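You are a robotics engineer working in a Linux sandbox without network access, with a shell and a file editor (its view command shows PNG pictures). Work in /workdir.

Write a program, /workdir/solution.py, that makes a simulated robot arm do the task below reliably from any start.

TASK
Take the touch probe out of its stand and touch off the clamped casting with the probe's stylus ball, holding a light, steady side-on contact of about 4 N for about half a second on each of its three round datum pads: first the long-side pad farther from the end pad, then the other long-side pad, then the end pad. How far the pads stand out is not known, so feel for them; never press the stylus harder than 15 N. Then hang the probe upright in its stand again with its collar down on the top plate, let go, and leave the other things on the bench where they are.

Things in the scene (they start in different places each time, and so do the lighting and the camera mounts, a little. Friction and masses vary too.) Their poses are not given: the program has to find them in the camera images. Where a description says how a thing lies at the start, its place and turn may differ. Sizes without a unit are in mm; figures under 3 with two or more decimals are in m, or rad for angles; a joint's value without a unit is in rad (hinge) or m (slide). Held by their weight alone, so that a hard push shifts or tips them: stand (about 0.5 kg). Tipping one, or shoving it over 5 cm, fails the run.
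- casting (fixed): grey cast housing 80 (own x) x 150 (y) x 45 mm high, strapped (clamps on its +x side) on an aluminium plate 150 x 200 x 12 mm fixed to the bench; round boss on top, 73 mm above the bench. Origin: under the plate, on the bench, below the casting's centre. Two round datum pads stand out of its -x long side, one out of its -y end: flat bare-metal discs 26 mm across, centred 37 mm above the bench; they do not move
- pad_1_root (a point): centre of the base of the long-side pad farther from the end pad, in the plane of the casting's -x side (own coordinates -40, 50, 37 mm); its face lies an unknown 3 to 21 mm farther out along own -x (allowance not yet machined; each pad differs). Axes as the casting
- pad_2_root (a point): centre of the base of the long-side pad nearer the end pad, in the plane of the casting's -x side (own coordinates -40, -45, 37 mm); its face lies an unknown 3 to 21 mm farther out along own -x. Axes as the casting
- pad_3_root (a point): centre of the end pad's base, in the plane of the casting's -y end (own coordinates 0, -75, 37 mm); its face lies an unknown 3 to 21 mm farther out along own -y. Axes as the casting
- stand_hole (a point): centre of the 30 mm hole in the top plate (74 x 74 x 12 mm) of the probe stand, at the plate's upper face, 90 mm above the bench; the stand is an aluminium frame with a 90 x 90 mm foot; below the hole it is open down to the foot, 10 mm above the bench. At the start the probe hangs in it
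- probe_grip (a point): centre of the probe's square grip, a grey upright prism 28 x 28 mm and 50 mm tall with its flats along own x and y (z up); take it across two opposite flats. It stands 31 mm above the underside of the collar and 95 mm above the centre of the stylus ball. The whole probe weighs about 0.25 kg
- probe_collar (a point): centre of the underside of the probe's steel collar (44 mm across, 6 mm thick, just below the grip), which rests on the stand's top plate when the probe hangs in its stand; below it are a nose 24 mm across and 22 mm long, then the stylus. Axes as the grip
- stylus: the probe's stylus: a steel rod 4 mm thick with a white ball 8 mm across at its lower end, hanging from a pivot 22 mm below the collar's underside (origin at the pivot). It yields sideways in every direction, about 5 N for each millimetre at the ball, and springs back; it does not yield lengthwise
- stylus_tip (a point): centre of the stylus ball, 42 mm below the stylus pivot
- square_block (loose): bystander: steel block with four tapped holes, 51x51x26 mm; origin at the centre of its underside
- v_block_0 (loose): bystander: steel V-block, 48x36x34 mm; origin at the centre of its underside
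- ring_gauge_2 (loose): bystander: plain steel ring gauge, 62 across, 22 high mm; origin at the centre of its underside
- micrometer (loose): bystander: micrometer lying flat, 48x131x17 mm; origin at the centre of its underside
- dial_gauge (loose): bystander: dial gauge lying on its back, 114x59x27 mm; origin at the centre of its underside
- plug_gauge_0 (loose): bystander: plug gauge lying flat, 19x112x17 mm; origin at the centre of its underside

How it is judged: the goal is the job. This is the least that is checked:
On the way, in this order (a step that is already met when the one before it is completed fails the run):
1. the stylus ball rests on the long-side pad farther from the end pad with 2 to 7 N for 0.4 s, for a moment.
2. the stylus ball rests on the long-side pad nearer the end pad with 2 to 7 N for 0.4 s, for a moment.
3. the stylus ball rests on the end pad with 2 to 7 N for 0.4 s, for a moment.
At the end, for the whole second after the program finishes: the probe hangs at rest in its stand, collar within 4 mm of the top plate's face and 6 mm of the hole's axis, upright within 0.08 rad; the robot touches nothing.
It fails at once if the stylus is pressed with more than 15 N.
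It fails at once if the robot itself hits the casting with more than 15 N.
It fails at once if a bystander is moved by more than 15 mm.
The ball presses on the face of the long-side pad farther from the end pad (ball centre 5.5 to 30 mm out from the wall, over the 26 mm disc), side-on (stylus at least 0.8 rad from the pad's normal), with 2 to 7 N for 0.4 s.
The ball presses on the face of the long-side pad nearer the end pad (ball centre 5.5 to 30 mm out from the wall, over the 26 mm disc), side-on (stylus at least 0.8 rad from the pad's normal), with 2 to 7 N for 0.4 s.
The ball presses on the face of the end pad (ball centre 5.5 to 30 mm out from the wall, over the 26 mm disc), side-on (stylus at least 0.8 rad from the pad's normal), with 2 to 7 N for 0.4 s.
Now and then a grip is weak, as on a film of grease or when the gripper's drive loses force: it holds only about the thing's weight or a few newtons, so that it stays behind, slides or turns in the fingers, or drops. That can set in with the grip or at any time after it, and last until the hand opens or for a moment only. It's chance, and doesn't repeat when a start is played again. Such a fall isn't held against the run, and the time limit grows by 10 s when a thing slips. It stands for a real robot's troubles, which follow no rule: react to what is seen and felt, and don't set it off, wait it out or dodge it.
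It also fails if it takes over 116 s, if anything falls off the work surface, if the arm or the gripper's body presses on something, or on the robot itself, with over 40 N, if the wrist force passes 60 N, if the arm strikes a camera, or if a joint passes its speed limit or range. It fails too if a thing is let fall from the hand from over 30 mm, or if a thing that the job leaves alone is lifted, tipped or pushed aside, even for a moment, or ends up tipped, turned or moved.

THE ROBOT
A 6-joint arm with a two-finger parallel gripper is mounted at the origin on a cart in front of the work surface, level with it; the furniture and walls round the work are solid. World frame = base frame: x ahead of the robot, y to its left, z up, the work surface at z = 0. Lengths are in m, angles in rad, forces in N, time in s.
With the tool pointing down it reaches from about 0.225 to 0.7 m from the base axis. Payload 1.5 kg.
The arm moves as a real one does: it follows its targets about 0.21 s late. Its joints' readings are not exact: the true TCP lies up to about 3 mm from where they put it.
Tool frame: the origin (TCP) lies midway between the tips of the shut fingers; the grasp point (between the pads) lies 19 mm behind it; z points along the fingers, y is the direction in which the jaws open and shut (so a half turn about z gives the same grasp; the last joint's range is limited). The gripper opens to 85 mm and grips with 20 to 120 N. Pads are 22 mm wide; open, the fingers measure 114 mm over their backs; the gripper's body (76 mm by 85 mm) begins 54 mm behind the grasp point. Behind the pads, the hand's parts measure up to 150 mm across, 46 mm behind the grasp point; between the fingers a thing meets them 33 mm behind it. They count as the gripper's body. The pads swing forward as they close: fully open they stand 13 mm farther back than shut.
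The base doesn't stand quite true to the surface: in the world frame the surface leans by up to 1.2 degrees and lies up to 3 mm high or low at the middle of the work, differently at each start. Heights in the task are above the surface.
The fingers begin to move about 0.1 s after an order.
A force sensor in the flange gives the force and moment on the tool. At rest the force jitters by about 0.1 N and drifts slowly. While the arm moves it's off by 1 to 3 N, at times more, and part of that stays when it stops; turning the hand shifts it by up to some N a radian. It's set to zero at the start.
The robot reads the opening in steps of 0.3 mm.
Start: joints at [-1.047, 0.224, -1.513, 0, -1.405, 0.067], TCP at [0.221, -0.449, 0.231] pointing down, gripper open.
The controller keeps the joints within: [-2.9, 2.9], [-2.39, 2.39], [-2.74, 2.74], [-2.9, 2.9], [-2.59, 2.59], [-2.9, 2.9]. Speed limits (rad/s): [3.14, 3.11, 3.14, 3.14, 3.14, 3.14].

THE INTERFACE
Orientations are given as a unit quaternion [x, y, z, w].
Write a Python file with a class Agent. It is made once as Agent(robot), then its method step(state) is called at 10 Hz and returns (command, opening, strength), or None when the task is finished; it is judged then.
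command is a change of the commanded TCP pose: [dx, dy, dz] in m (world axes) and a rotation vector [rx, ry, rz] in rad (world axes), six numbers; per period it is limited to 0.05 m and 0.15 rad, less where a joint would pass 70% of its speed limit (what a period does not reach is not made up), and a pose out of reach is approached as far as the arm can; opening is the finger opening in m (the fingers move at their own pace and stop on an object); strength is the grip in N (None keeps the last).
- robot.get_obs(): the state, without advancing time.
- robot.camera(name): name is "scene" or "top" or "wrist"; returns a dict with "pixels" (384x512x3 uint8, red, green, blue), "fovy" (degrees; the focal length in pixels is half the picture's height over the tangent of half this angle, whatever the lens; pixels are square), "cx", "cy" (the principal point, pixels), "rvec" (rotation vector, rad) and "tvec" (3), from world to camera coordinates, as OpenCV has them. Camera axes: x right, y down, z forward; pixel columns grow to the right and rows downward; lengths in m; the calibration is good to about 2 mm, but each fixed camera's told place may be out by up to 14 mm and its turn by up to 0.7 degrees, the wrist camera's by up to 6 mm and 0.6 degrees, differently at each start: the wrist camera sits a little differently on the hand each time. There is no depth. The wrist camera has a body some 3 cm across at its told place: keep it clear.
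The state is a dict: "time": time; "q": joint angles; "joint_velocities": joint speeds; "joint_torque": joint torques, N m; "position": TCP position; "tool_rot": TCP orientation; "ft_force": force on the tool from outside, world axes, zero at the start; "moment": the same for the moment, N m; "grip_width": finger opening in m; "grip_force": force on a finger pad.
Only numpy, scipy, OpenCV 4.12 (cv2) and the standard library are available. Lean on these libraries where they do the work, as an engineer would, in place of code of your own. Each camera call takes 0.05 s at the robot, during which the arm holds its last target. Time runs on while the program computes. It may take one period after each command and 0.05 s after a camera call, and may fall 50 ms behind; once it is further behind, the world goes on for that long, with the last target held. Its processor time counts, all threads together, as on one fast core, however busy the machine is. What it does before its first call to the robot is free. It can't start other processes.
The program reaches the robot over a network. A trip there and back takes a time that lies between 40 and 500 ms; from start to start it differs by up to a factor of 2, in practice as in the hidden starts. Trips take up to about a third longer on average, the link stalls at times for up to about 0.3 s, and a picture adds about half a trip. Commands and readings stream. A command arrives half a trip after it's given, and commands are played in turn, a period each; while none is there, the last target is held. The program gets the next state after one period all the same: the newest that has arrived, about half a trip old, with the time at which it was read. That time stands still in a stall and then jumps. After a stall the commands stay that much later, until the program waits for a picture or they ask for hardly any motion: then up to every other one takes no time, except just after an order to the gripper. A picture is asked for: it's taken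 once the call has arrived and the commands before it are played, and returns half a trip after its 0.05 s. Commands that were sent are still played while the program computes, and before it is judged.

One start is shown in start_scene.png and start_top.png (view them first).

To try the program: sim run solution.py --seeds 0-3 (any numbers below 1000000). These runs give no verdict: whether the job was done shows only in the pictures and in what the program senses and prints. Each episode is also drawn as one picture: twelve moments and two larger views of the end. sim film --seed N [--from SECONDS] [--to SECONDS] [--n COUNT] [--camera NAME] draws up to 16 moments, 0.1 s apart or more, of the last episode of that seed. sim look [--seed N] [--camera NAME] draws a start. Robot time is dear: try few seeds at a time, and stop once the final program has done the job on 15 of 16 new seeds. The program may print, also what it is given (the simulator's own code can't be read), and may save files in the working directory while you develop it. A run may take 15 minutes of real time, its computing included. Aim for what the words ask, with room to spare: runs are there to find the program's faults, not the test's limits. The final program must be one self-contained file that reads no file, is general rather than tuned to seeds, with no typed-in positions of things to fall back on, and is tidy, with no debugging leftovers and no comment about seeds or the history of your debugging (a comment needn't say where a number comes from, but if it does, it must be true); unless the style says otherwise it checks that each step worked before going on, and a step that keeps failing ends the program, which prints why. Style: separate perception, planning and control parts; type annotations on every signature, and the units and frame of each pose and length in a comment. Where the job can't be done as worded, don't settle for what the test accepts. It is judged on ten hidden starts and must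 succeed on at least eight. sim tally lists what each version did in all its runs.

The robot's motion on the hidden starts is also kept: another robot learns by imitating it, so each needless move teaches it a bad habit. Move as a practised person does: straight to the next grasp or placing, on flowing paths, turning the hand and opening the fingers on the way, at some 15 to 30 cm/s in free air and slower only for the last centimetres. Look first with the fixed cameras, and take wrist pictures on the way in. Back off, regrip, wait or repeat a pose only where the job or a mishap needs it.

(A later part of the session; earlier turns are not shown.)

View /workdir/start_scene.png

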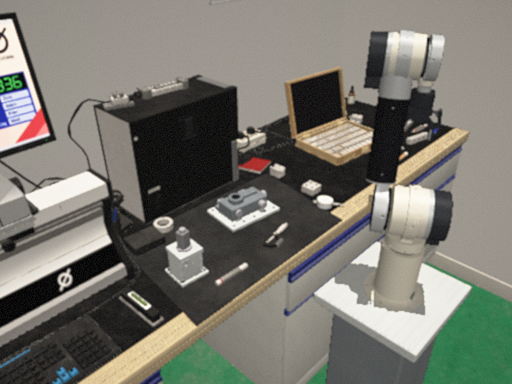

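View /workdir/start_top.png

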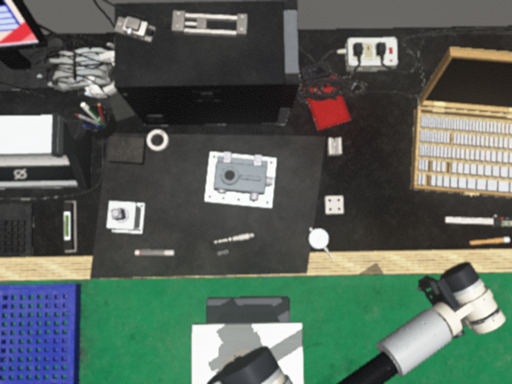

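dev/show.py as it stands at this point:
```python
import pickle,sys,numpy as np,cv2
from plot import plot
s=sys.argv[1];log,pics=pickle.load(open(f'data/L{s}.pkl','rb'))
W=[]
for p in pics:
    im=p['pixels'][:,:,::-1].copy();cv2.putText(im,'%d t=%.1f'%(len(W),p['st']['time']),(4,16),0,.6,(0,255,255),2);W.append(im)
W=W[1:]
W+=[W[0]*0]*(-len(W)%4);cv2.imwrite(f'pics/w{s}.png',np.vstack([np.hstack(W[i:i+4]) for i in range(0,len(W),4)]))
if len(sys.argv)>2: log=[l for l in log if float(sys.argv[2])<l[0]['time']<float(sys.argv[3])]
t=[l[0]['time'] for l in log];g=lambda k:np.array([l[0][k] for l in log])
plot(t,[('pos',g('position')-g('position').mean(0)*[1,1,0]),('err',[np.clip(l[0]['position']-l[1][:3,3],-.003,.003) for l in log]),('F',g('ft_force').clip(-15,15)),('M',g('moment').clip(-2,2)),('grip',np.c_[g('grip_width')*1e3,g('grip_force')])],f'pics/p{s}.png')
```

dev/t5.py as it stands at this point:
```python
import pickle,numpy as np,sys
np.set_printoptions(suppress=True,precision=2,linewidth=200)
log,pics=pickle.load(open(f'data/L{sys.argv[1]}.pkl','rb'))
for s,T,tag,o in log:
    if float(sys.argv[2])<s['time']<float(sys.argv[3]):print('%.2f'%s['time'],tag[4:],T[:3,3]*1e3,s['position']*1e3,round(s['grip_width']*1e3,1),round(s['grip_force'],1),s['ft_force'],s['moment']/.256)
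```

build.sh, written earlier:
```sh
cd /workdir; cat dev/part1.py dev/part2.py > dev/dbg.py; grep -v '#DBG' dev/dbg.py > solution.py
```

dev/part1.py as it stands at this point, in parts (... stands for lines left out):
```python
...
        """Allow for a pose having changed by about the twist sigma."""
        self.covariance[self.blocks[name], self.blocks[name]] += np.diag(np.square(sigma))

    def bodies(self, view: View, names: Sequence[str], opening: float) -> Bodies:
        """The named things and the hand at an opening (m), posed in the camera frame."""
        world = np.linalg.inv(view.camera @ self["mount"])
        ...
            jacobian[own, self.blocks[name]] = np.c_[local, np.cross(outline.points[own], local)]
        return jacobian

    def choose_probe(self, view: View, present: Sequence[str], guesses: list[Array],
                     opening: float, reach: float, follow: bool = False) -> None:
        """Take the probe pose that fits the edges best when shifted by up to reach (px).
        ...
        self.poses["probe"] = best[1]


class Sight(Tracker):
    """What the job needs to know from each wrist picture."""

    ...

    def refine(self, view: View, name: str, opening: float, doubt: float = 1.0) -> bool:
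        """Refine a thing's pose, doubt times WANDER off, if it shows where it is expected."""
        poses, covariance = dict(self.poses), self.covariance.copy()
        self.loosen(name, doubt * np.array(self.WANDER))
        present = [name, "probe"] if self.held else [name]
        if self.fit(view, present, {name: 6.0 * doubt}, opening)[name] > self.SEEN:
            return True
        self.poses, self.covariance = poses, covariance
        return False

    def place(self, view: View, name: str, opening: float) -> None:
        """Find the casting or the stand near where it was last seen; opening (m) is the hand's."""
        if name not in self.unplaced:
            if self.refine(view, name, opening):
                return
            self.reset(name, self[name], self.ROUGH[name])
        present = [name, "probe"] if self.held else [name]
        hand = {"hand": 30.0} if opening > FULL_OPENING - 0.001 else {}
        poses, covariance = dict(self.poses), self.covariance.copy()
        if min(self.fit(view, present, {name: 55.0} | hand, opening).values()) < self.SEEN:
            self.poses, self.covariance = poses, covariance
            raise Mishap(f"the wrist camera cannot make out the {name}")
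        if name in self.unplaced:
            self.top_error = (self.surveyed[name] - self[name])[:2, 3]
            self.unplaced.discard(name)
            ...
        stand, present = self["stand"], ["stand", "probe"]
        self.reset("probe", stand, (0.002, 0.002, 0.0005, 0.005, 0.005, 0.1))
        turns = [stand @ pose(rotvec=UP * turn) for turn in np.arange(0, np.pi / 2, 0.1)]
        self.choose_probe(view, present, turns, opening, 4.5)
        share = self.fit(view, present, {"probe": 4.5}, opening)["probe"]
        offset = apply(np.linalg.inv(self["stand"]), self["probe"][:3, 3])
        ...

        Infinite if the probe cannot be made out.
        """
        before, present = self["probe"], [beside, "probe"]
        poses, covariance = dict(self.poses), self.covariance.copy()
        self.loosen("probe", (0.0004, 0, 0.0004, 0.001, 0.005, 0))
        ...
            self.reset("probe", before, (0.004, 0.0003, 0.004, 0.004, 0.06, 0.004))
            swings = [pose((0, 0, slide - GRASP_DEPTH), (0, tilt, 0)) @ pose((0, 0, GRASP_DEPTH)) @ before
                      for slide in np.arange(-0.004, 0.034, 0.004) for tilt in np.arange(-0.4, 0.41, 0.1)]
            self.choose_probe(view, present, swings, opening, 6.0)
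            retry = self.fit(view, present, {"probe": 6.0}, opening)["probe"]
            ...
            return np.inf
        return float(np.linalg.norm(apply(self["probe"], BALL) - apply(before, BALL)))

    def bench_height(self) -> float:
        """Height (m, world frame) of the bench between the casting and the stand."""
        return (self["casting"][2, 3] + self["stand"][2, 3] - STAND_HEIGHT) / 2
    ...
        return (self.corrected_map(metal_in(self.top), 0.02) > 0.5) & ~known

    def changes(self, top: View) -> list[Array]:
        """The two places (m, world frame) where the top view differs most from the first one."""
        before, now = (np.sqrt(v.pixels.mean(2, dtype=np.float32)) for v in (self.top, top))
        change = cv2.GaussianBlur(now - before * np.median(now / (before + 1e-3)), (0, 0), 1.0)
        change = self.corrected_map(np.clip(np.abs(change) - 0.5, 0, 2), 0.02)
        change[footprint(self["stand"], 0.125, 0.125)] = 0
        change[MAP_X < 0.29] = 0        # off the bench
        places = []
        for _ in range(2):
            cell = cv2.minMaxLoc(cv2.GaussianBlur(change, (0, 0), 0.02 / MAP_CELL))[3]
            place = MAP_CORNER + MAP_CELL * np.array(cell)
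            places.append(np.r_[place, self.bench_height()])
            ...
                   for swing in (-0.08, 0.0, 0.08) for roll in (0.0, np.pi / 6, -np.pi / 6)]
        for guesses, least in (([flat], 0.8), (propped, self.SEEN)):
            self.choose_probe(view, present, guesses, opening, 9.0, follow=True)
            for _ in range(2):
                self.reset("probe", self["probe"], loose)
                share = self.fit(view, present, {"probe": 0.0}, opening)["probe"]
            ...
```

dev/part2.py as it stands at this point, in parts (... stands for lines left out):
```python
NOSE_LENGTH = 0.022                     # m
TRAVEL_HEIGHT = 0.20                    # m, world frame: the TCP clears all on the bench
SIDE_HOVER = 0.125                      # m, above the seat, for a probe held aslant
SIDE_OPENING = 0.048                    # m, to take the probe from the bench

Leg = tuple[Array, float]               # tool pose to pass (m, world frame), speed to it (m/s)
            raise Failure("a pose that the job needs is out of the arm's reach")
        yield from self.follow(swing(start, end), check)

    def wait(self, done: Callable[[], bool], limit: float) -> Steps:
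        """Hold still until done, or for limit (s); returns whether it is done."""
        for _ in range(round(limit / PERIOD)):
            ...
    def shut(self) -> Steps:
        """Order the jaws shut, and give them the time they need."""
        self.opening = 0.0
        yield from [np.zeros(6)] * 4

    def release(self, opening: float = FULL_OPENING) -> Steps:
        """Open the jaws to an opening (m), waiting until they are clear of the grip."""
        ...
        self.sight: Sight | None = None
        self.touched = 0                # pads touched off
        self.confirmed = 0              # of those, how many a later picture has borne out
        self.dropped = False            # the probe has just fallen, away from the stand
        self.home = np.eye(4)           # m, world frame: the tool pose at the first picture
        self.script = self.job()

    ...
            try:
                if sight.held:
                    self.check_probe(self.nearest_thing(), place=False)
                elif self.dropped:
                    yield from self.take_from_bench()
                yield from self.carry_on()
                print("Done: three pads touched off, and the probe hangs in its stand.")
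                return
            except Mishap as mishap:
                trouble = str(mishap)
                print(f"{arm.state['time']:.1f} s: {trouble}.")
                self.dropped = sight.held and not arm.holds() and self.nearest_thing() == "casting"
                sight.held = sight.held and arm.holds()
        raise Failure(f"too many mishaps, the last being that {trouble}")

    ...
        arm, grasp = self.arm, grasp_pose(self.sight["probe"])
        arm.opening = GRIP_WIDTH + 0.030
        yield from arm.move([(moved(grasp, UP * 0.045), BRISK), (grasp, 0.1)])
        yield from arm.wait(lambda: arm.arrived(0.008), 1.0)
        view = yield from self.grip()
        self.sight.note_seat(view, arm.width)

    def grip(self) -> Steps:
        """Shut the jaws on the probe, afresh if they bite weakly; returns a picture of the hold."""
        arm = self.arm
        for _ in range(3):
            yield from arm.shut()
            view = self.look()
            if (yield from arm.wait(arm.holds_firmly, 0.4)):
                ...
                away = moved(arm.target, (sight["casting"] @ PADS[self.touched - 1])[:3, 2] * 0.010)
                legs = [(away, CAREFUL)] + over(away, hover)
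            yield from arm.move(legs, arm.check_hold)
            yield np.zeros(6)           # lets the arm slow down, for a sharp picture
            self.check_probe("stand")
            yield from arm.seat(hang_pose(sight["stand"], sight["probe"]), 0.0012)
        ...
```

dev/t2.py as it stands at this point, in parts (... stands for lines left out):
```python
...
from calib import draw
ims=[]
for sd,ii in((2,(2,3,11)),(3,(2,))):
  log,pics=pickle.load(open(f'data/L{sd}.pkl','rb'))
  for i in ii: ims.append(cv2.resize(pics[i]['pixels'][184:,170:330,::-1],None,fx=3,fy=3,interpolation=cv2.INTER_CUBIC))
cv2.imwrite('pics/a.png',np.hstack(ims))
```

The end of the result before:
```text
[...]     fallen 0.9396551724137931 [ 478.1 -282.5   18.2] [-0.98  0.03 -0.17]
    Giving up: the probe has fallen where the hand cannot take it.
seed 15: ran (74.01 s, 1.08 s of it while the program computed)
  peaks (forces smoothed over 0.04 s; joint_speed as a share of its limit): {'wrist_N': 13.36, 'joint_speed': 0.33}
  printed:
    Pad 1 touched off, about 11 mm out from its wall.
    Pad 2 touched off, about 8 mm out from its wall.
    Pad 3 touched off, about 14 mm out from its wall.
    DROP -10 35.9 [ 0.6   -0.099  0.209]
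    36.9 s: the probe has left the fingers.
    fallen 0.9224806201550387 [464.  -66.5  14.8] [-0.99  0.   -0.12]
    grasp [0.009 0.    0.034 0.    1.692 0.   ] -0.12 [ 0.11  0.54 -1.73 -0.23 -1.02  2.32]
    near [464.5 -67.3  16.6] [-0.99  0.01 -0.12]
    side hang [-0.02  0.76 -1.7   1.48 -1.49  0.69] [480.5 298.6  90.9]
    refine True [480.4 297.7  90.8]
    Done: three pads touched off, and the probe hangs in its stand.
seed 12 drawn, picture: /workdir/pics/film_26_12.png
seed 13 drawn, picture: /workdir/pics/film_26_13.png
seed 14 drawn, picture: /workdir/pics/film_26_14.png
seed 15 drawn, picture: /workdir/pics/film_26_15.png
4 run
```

```bash
cd /workdir; for s in 12 13 14 15; do python3 dev/show.py $s; done; python3 dev/t5.py 14 4.5 8
```

View /workdir/pics/w13.png

View /workdir/pics/w14.png

View /workdir/pics/w12.png

View /workdir/pics/p12.png

```text
4.83 carry_on/touch_pads/move/follow [ 488.32 -392.42  113.8 ] [ 488.44 -392.67  102.7 ] 27.1 99.2 [ 0.22  2.63 10.76] [ 1.21 -1.15  0.14]
4.94 carry_on/touch_pads/move/follow [ 488.32 -392.42  125.28] [ 488.45 -392.67  102.7 ] 27.1 99.2 [ 0.15  2.57 10.75] [ 1.25 -1.16  0.15]
5.03 carry_on/touch_pads/move/follow [ 488.32 -392.42  140.58] [ 488.45 -392.67  102.7 ] 27.1 99.2 [ 0.19  2.51 10.76] [ 1.3  -1.22  0.13]
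5.14 carry_on/touch_pads/move/follow [ 488.32 -392.42  155.89] [ 488.45 -392.66  102.7 ] 27.1 99.2 [ 0.3   2.48 10.69] [ 1.28 -1.15  0.13]
5.23 carry_on/touch_pads/move/follow [ 488.32 -392.42  171.2 ] [ 488.45 -392.67  102.7 ] 27.1 99.2 [ 0.38  2.52 10.65] [ 1.21 -1.15  0.14]
5.33 carry_on/touch_pads/move/follow [ 488.32 -392.42  186.51] [ 487.41 -391.98  102.92] 27.1 98.3 [ 0.13 -0.02 -3.95] [-0.11 -0.09  0.01]
5.42 carry_on/touch_pads/move/follow [ 488.47 -389.17  199.89] [ 485.39 -390.55  108.19] 27.1 98.5 [-0.14 -0.25 -4.78] [-0.41 -0.56  0.  ]
5.53 carry_on/touch_pads/move/follow [ 488.93 -379.47  209.44] [ 486.75 -391.51  124.85] 27.1 98.5 [-0.42  0.08 -4.13] [-0.02  0.04 -0.03]
5.64 carry_on/touch_pads/move/follow [ 489.68 -363.31  215.16] [ 488.09 -392.47  143.78] 27.1 98.5 [ 0.08  0.34 -3.35] [-0.05 -0.01  0.02]
5.71 carry_on/touch_pads/move/follow [ 490.73 -340.7   217.06] [ 488.36 -392.67  154.55] 27.1 99.0 [ 0.17  0.35 -2.99] [-0.15  0.02  0.05]
5.83 carry_on/touch_pads/move/follow [ 491.04 -333.96  217.21] [ 488.33 -392.66  173.37] 27.8 21.9 [-0.48 -0.25 -3.02] [-0.03  0.05 -0.01]
6.51 carry_on/touch_pads/move/follow [ 491.66 -320.48  217.51] [ 489.86 -343.47  218.55] 27.1 99.9 [ 0.03 -0.15 -2.86] [ 0.05  0.04 -0.01]
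6.60 carry_on/touch_pads/move/follow [ 492.6  -300.26  217.96] [ 489.51 -342.34  217.65] 27.1 99.9 [-0.48 -0.07 -2.68] [-0.01 -0.    0.02]
6.66 carry_on/touch_pads/move/follow [ 493.84 -273.3   218.56] [ 489.42 -341.91  217.44] 27.1 99.9 [-0.04  0.39 -2.01] [-0.04 -0.01  0.02]
6.82 carry_on/touch_pads/move/follow [ 495.09 -246.34  219.16] [ 490.2  -339.87  217.14] 27.1 99.9 [-0.41 -0.91 -3.39] [-0.18 -0.01 -0.04]
6.91 carry_on/touch_pads/move/follow [ 496.33 -219.37  219.76] [ 490.54 -334.89  216.98] 27.1 100.0 [-0.53 -1.12 -3.18] [-0.24 -0.   -0.07]
7.02 carry_on/touch_pads/move/follow [ 497.58 -192.41  220.36] [ 491.09 -325.61  217.32] 27.1 100.0 [-0.78 -0.07 -2.49] [-0.13  0.06 -0.01]
7.12 carry_on/touch_pads/move/follow [ 498.82 -165.45  220.96] [ 491.94 -314.3   217.64] 27.1 100.0 [-0.37 -1.17 -2.66] [-0.37  0.   -0.03]
7.22 carry_on/touch_pads/move/follow [ 500.07 -138.48  221.55] [ 493.06 -293.34  217.88] 27.1 100.1 [-0.18 -0.13 -2.51] [-0.28 -0.02  0.02]
7.31 carry_on/touch_pads/move/follow [ 501.31 -111.52  222.15] [ 494.14 -273.15  218.47] 27.1 100.2 [-0.73 -0.05 -2.25] [-0.13  0.03 -0.01]
7.39 carry_on/touch_pads/move/follow [502.56 -84.56 222.75] [ 495.3  -251.59  219.21] 27.1 100.2 [-0.81 -0.18 -2.51] [-0.13 -0.06 -0.  ]
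7.51 carry_on/touch_pads/move/follow [503.49 -64.34 223.2 ] [ 496.85 -220.6   220.08] 27.1 100.2 [-0.42 -0.03 -2.83] [-0.11  0.07  0.  ]
7.62 carry_on/touch_pads/move/follow [504.11 -50.86 223.5 ] [ 498.3  -189.3   220.83] 27.1 100.3 [-0.69  1.27 -2.92] [-0.08  0.07  0.02]
7.72 carry_on/touch_pads/move/follow [504.42 -44.12 223.65] [ 499.53 -162.41  221.45] 27.1 100.3 [ 0.19  0.85 -3.32] [-0.09  0.02  0.02]
7.82 carry_on/touch_pads/move/follow [504.55 -42.61 220.35] [ 500.65 -137.75  222.03] 27.1 100.3 [-0.56  1.34 -2.65] [-0.1   0.04  0.  ]
```

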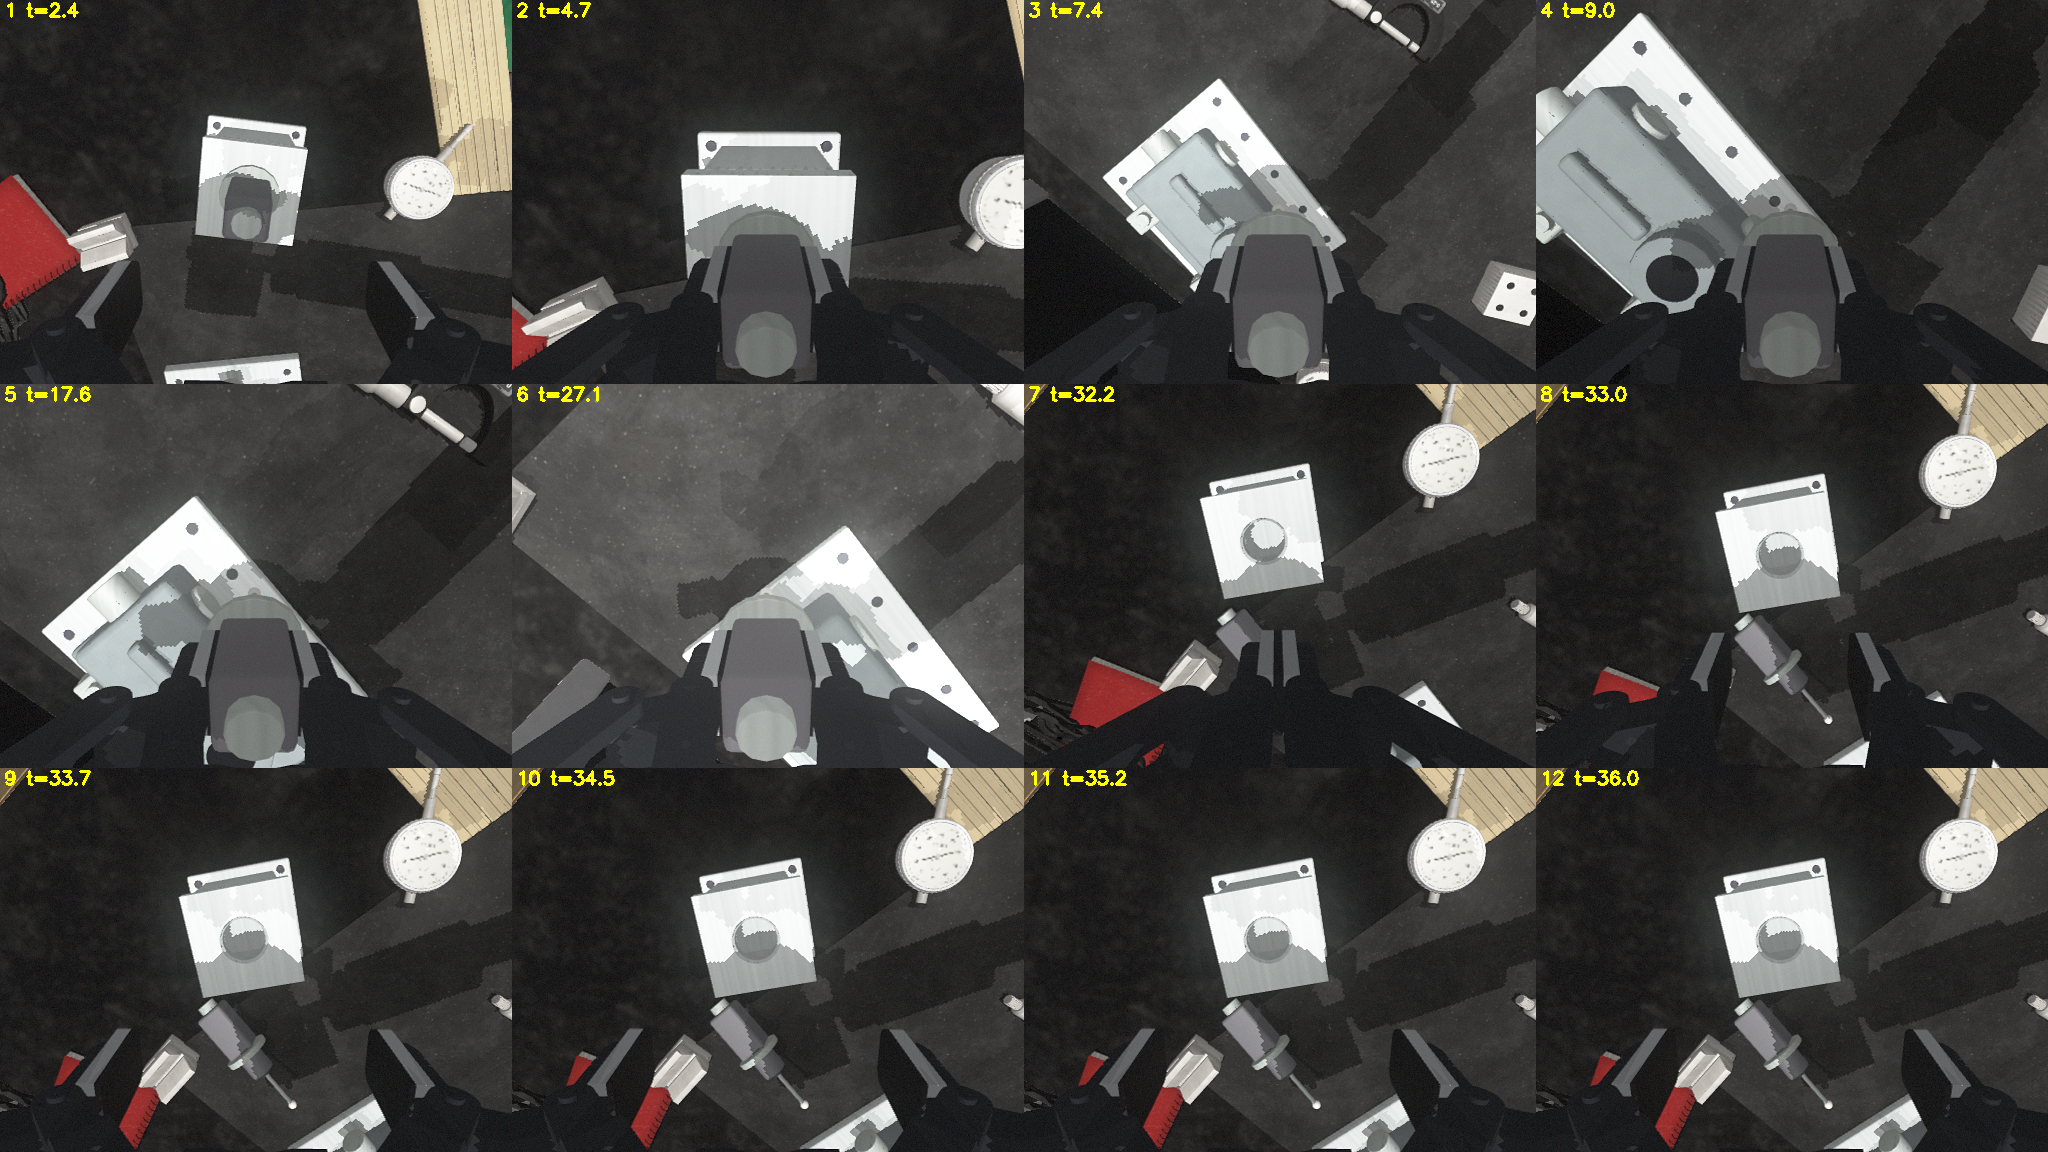

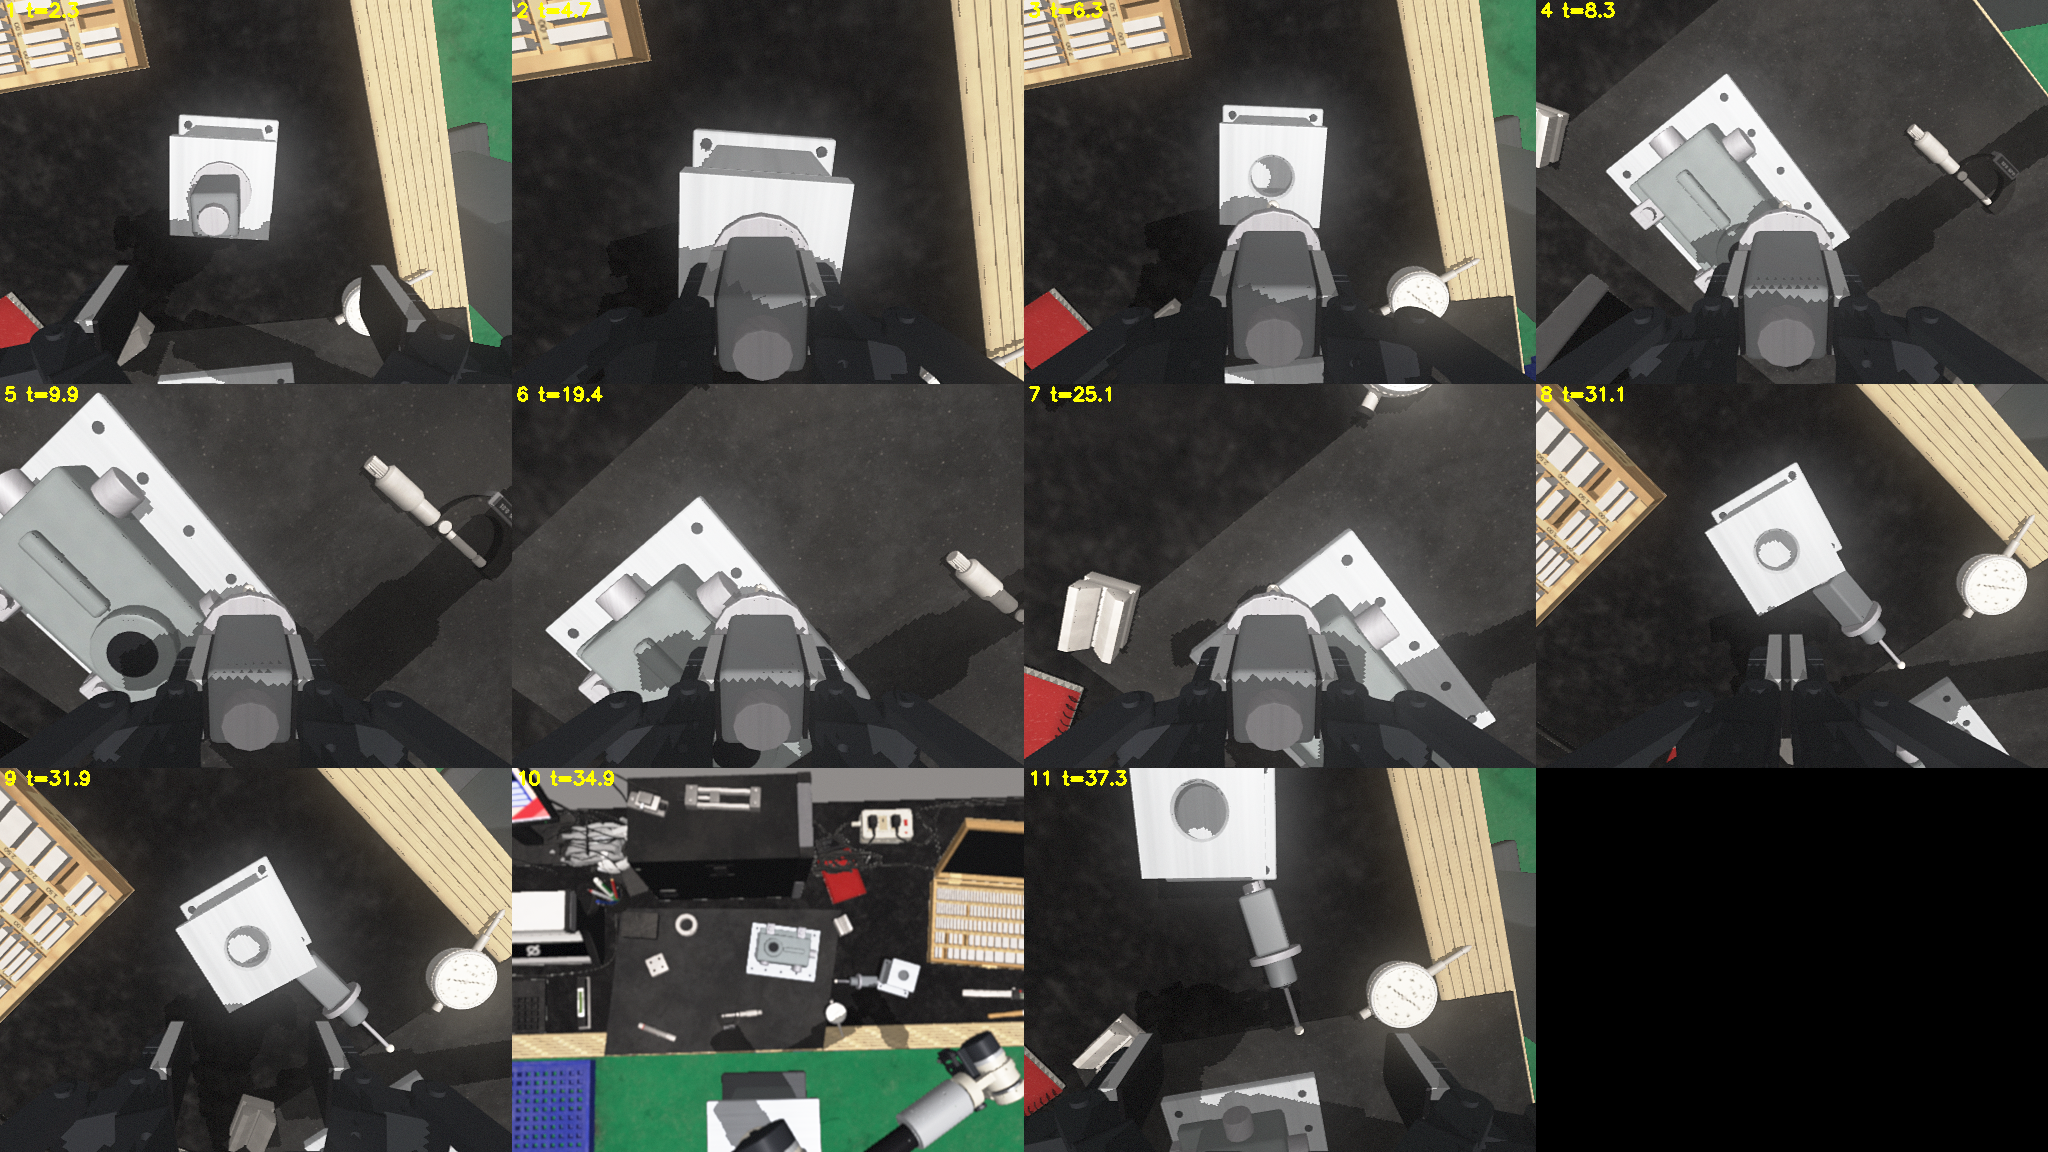

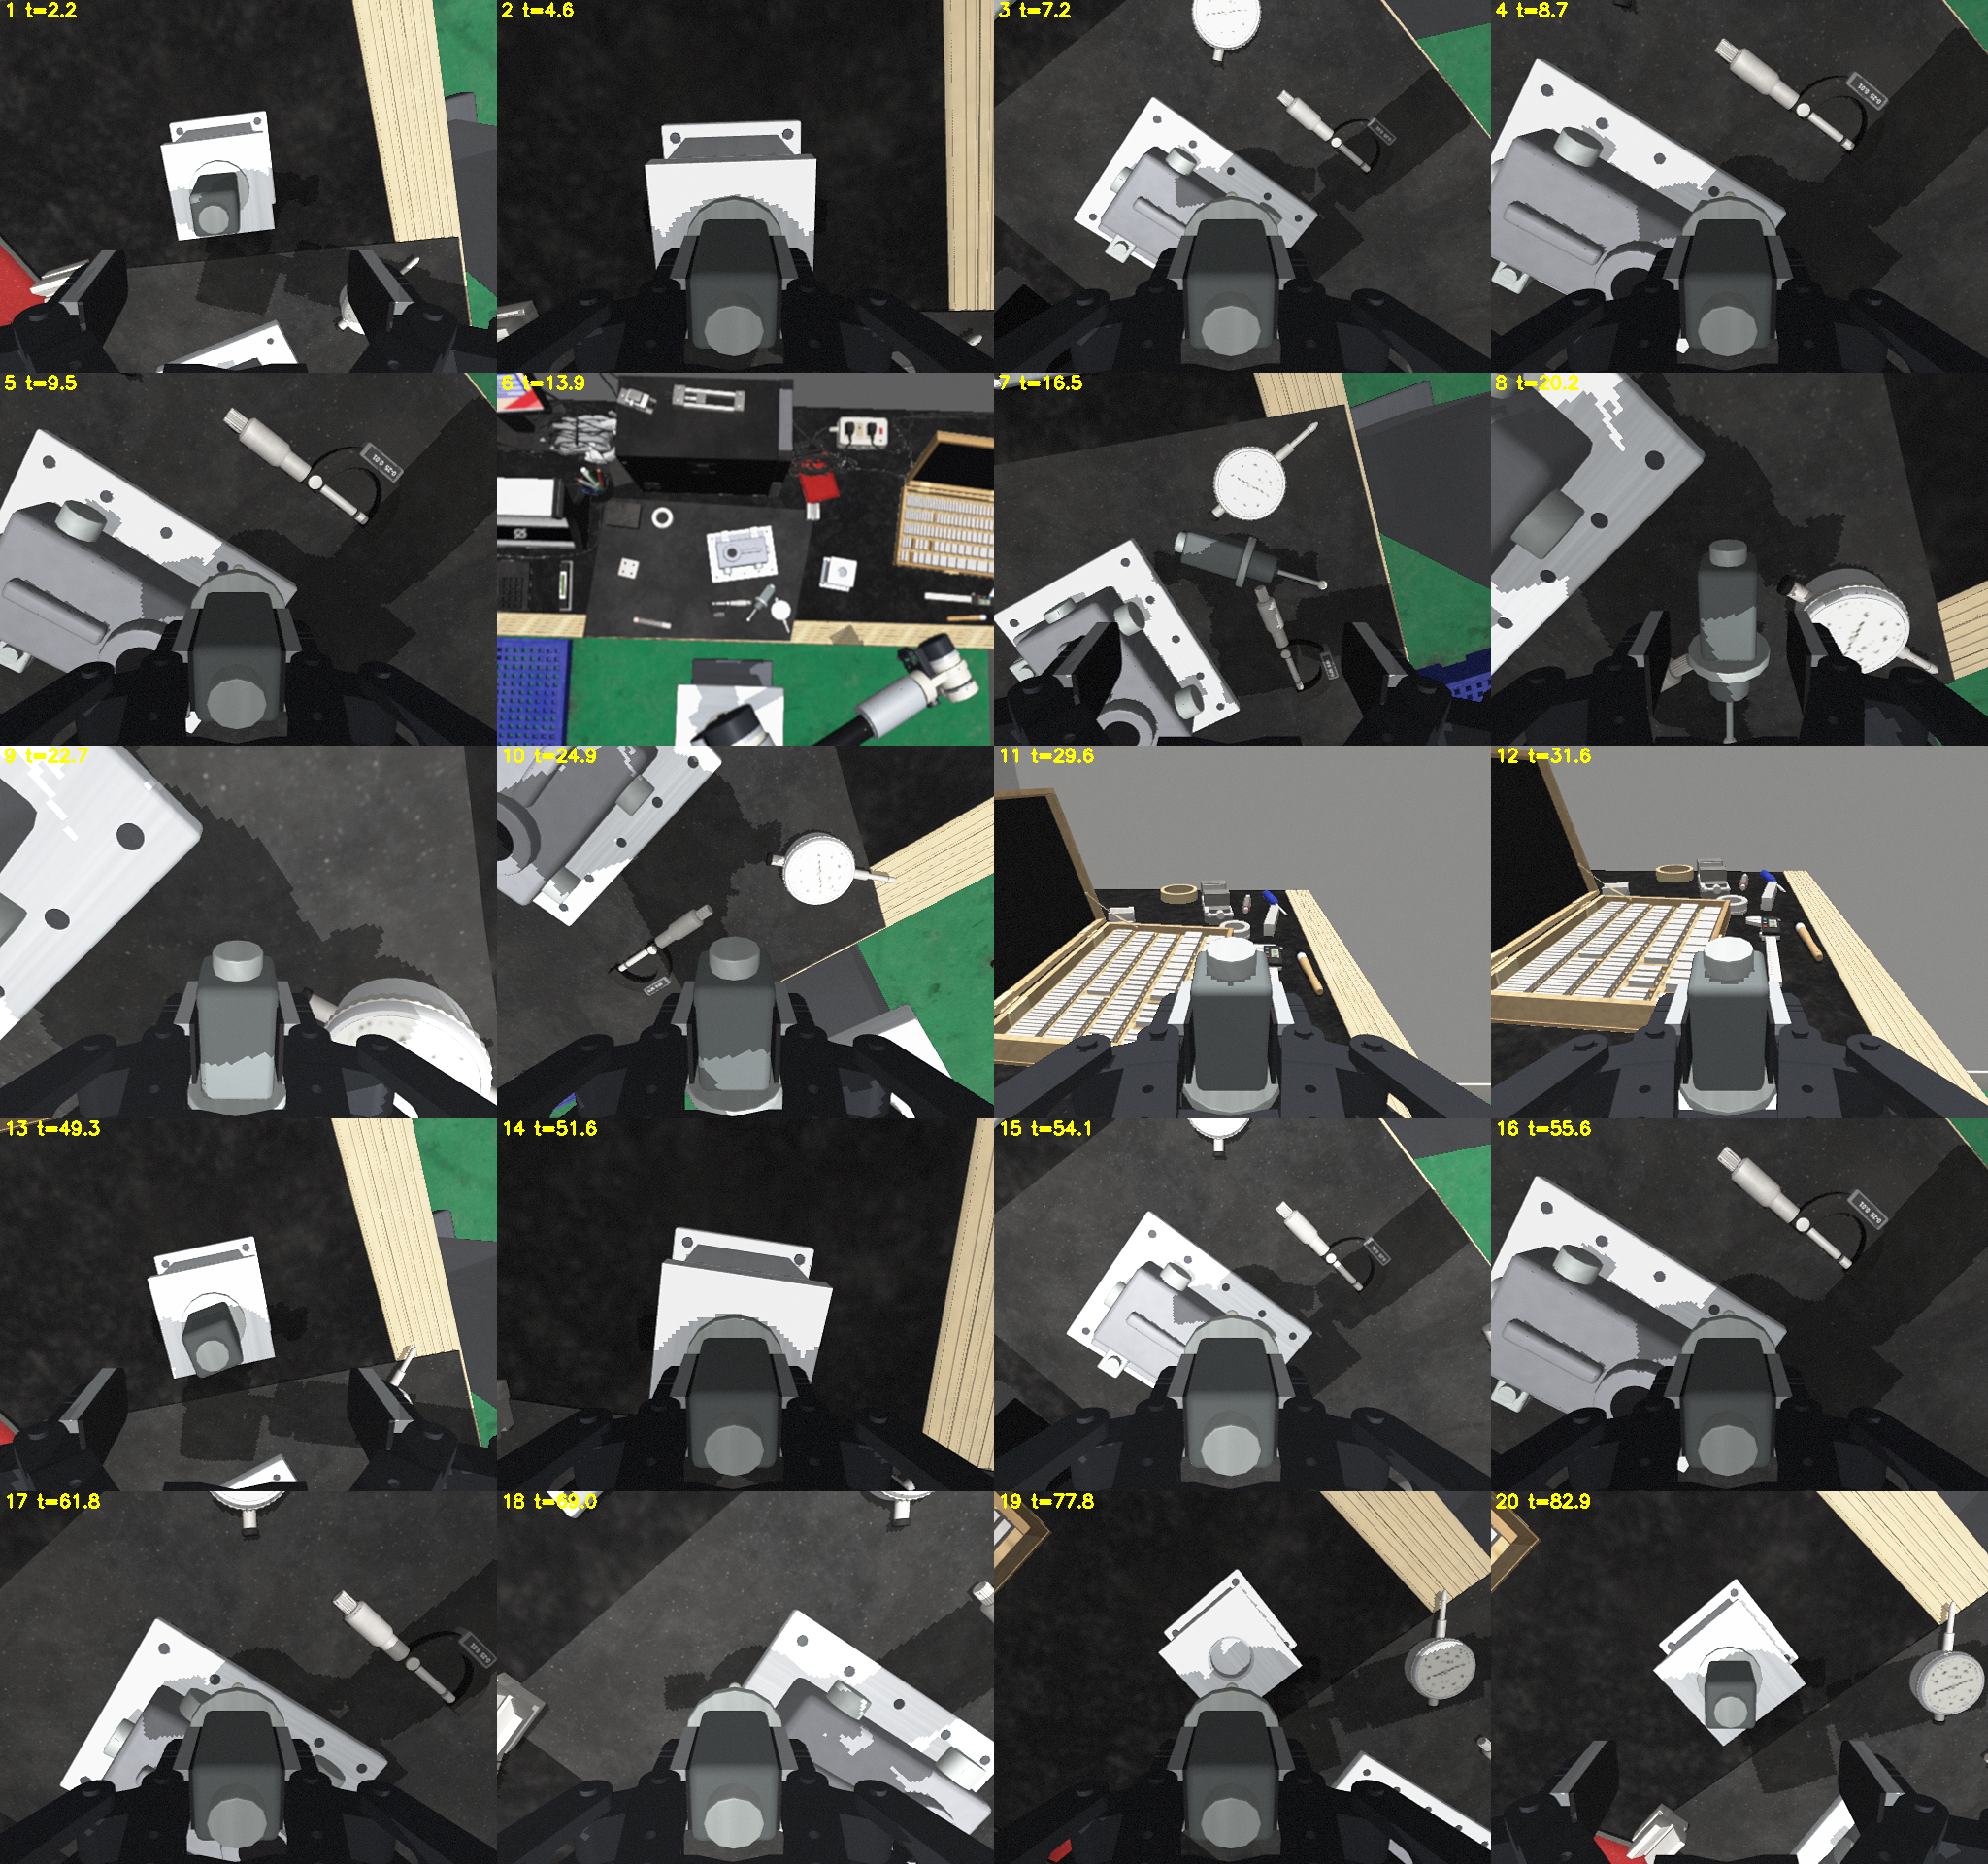

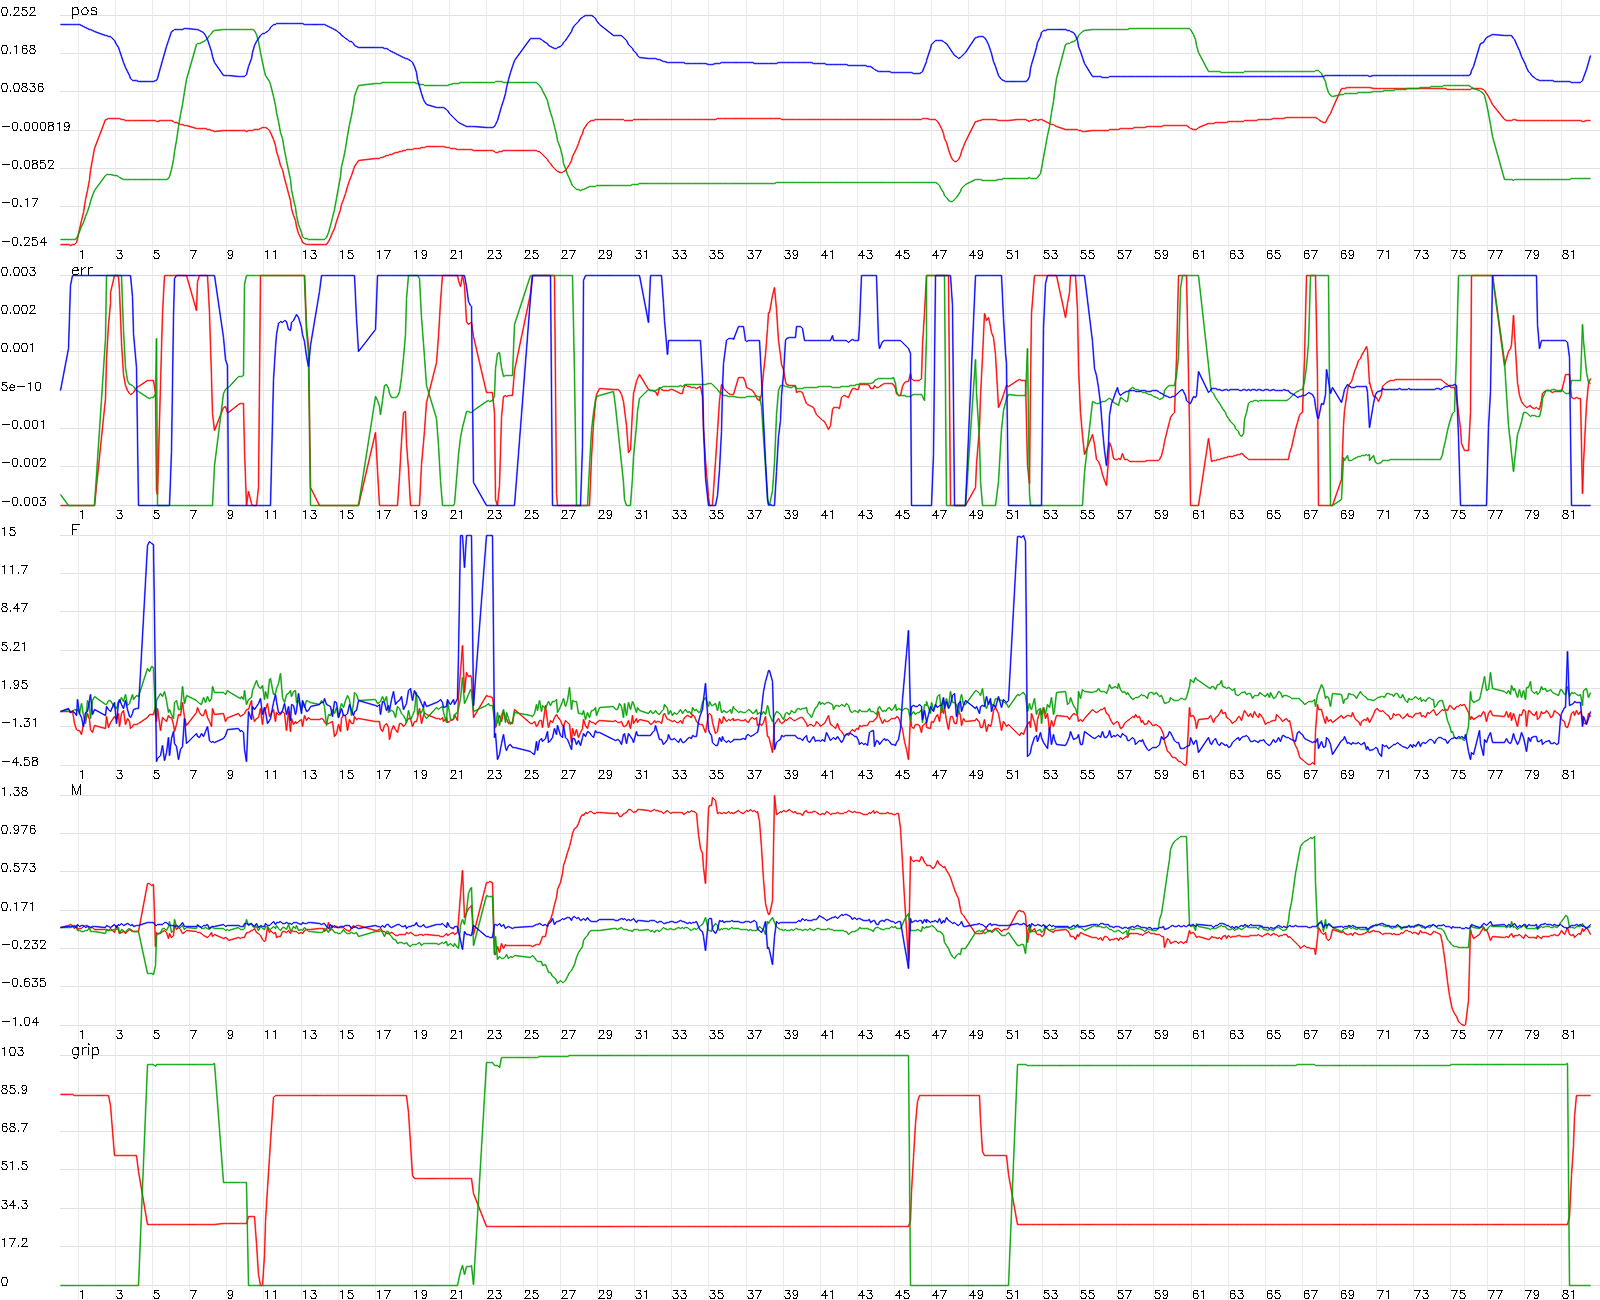

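```bash
cd /workdir; python3 - <<'E'
s=open('dev/part1.py').read()
a=s.index("    def choose_probe");b=s.index("class Sight")
s=s[:a]+'''    def choose(self, view: View, present: Sequence[str], name: str, guesses: list[Array],
               opening: float, reach: float, follow: bool = False) -> None:
        """Give a thing the guessed pose that fits the edges best when shifted by up to reach (px).

        With follow, the pose is moved by that shift.
        """
        best = (-1.0, guesses[0])
        for guess in guesses:
            self.poses[name] = guess
            bodies = self.bodies(view, present, opening)
            shift, score = best_shift(view, trace(view, bodies, [name], 6.0), reach)
            if score > best[0]:
                seen = bodies[name][0]
                offset = shift @ seen[:2, :3] * seen[2, 3] / view.focal     # m, the thing's frame
                best = (score, guess @ pose(offset) if follow else guess)
        self.poses[name] = best[1]


'''+s[b:]
s=s.replace("self.choose_probe(view, present, ",'self.choose(view, present, "probe", ')
a=s.index("        if name not in self.unplaced:");b=s.index("        if name in self.unplaced:")
s=s[:a]+'''        if name not in self.unplaced and self.refine(view, name, opening):
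            return
        present = [name, "probe"] if self.held else [name]
        hand = {"hand": 30.0} if opening > FULL_OPENING - 0.001 else {}
        before = self.snapshot()
        for knocked in (False, True):
            self.reset(name, self[name], self.ROUGH[name])
            if knocked:
                turns = [self[name] @ pose(rotvec=UP * turn) for turn in np.arange(-0.8, 0.8, 0.08)]
                self.choose(view, present, name, turns, opening, 70.0, follow=True)
            if min(self.fit(view, present, {name: 55.0} | hand, opening).values()) > self.SEEN:
                break
            self.restore(before)
        else:
            raise Mishap(f"the wrist camera cannot make out the {name}")
'''+s[b:]
s=s.replace("poses, covariance = dict(self.poses), self.covariance.copy()","before = self.snapshot()").replace("        self.poses, self.covariance = poses, covariance\n        return False","        self.restore(before)\n        return False")
s=s.replace('''    def bodies(self''','''    def snapshot(self) -> tuple[dict[str, Array], Array]:
        return dict(self.poses), self.covariance.copy()

    def restore(self, snapshot: tuple[dict[str, Array], Array]) -> None:
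        self.poses, self.covariance = dict(snapshot[0]), snapshot[1].copy()

    def bodies(self''')
a=s.index('''        before, present = self["probe"], [beside''');b=s.index("    def bench_height")
s=s[:a]+'''        was, present, before = self["probe"], [beside, "probe"], self.snapshot()
        self.loosen("probe", (0.0004, 0, 0.0004, 0.001, 0.005, 0))
        share = self.fit(view, present, {"probe": 0.0}, opening)["probe"]
        if share < 0.7:
            unmoved = self.snapshot()
            self.restore(before)
            self.reset("probe", was, (0.004, 0.0003, 0.004, 0.004, 0.06, 0.004))
            slips = [pose(UP * (slide - GRASP_DEPTH), (0, tilt, 0)) @ pose(UP * GRASP_DEPTH) @ was
                     for slide in np.arange(-0.004, 0.034, 0.004) for tilt in np.arange(-0.4, 0.41, 0.1)]
            self.choose(view, present, "probe", slips, opening, 6.0)
            slipped = self.fit(view, present, {"probe": 6.0}, opening)["probe"]
            if slipped < share + 0.1:
                self.restore(unmoved)
            share = max(share, slipped)
        print('share',round(share,2),end=' ')  #DBG
        if share < 0.5:
            self.restore(before)
            return np.inf
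        return float(np.linalg.norm(apply(self["probe"], BALL) - apply(was, BALL)))

'''+s[b:]
s=s.replace('''        change[footprint(self["stand"], 0.125, 0.125)] = 0
''','''        for stand in (self["stand"], moved(self.surveyed["stand"], -np.r_[self.top_error, 0])):
            change[footprint(stand, 0.125, 0.125)] = 0
''').replace("for _ in range(2):\n            cell","for _ in range(3):\n            cell").replace("The two places","The three places")
open('dev/part1.py','w').write(s)
s=open('dev/part2.py').read()
s=s.replace('''                elif self.dropped:
                    yield from self.take_from_bench()
''','').replace('''                self.dropped = sight.held and not arm.holds() and self.nearest_thing() == "casting"
''','').replace("        self.dropped = False            # the probe has just fallen, away from the stand\n","")
s=s.replace("SIDE_OPENING = 0.048","SIDE_OPENING = 0.041")
s=s.replace("        yield from arm.wait(lambda: arm.arrived(0.008), 1.0)\n        view = yield from self.grip()","        yield from arm.pause(0.2)       # the arm's lag\n        view = yield from self.grip()")
s=s.replace("        yield from [np.zeros(6)] * 4\n","        yield from self.pause(0.4)\n").replace("            yield np.zeros(6)           # lets","            yield from arm.pause(0.1)   # lets")
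s=s.replace('''    def wait(self''','''    def pause(self, duration: float) -> Steps:
        """Hold the target for a duration (s)."""
        for _ in range(round(duration / PERIOD)):
            yield np.zeros(6)

    def wait(self''')
open('dev/part2.py','w').write(s)
E
sh dev/build.sh; cat > dev/t13.py <<'E'
from dbg import *
import pickle
np.set_printoptions(suppress=True,precision=1,linewidth=250)
for sd,seq in((8,0),(9,0),(10,0),(11,0),(13,0),(14,0),(15,0),(12,0),(7,0)):
    log,P=pickle.load(open(f'data/L{sd}.pkl','rb'));V=[View(p) for p in P]
    S=Sight(V[0]);S.probe_hangs(V[1],.085);print('\n',sd,end=' ');S.take_hold(V[2],'stand',.027);S.note_seat(V[2],.027)
    for i in range(3,min(len(V),14)):
        w=P[i]['st']['grip_width']
        if not .025<w<.029 or P[i]['name']!='wrist':break
        n=min(('casting','stand'),key=lambda n:np.linalg.norm(S[n][:2,3]-V[i].tool[:2,3]));S.probe_shift(V[i],n,w);S.place(V[i],n,w)
    if sd in(8,9,10,11):
        seat=hang_pose(S['stand'],S['probe']);I=[i for i,l in enumerate(log) if l[2].endswith('seat')];print('seat err',(log[I[-1]][0]['position'][2]-seat[2,3])*1e3,'vs grasp',(log[I[-1]][0]['position'][2]-V[2].tool[2,3])*1e3,len(I))
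    if sd==13:
        o=S['stand'];S.held=False;print(S.probe_hangs(V[9],.085),twist_between(o,S['stand'])*1e3)
E
python3 dev/t13.py
```

```text

 8 share 1.0 share 0.94 share 0.97 share 0.92 share 0.84 share 0.98 seat err -0.2520851787232159 vs grasp 0.5813680136950994 17

 9 share 0.91 share 0.74 share 0.92 share 0.86 share 0.74 share 0.98 seat err -1.2170105590731812 vs grasp 0.4174040636003712 22

 10 share 1.0 share 0.9 share 0.96 share 0.96 share 0.83 share 1.0 seat err -0.4301736991979138 vs grasp 0.2678209042445562 18

 11 share 0.97 share 0.99 share 0.97 share 0.94 share 0.87 share 0.99 seat err -0.6374904114784391 vs grasp 0.10854955310866943 18

 13 share 0.95 share 0.82 share 0.92 share 0.8 share 0.85 False [ -16.9    0.     0.2    0.7    2.7 -257.8]

 14 share 1.0 share 0.89 share 0.92 share 0.96 share 0.95 share 0.84 
 15 share 0.98 share 0.85 share 0.95 share 0.92 share 0.85 
 12 share 0.97 share 0.9 share 0.96 share 0.97 
 7 share 0.98 share 0.83 share 0.87 share 0.83 share 0.89 share 0.83 share 0.88 share 0.92 share 0.86 share 0.9 share 0.94 share 0.93
```

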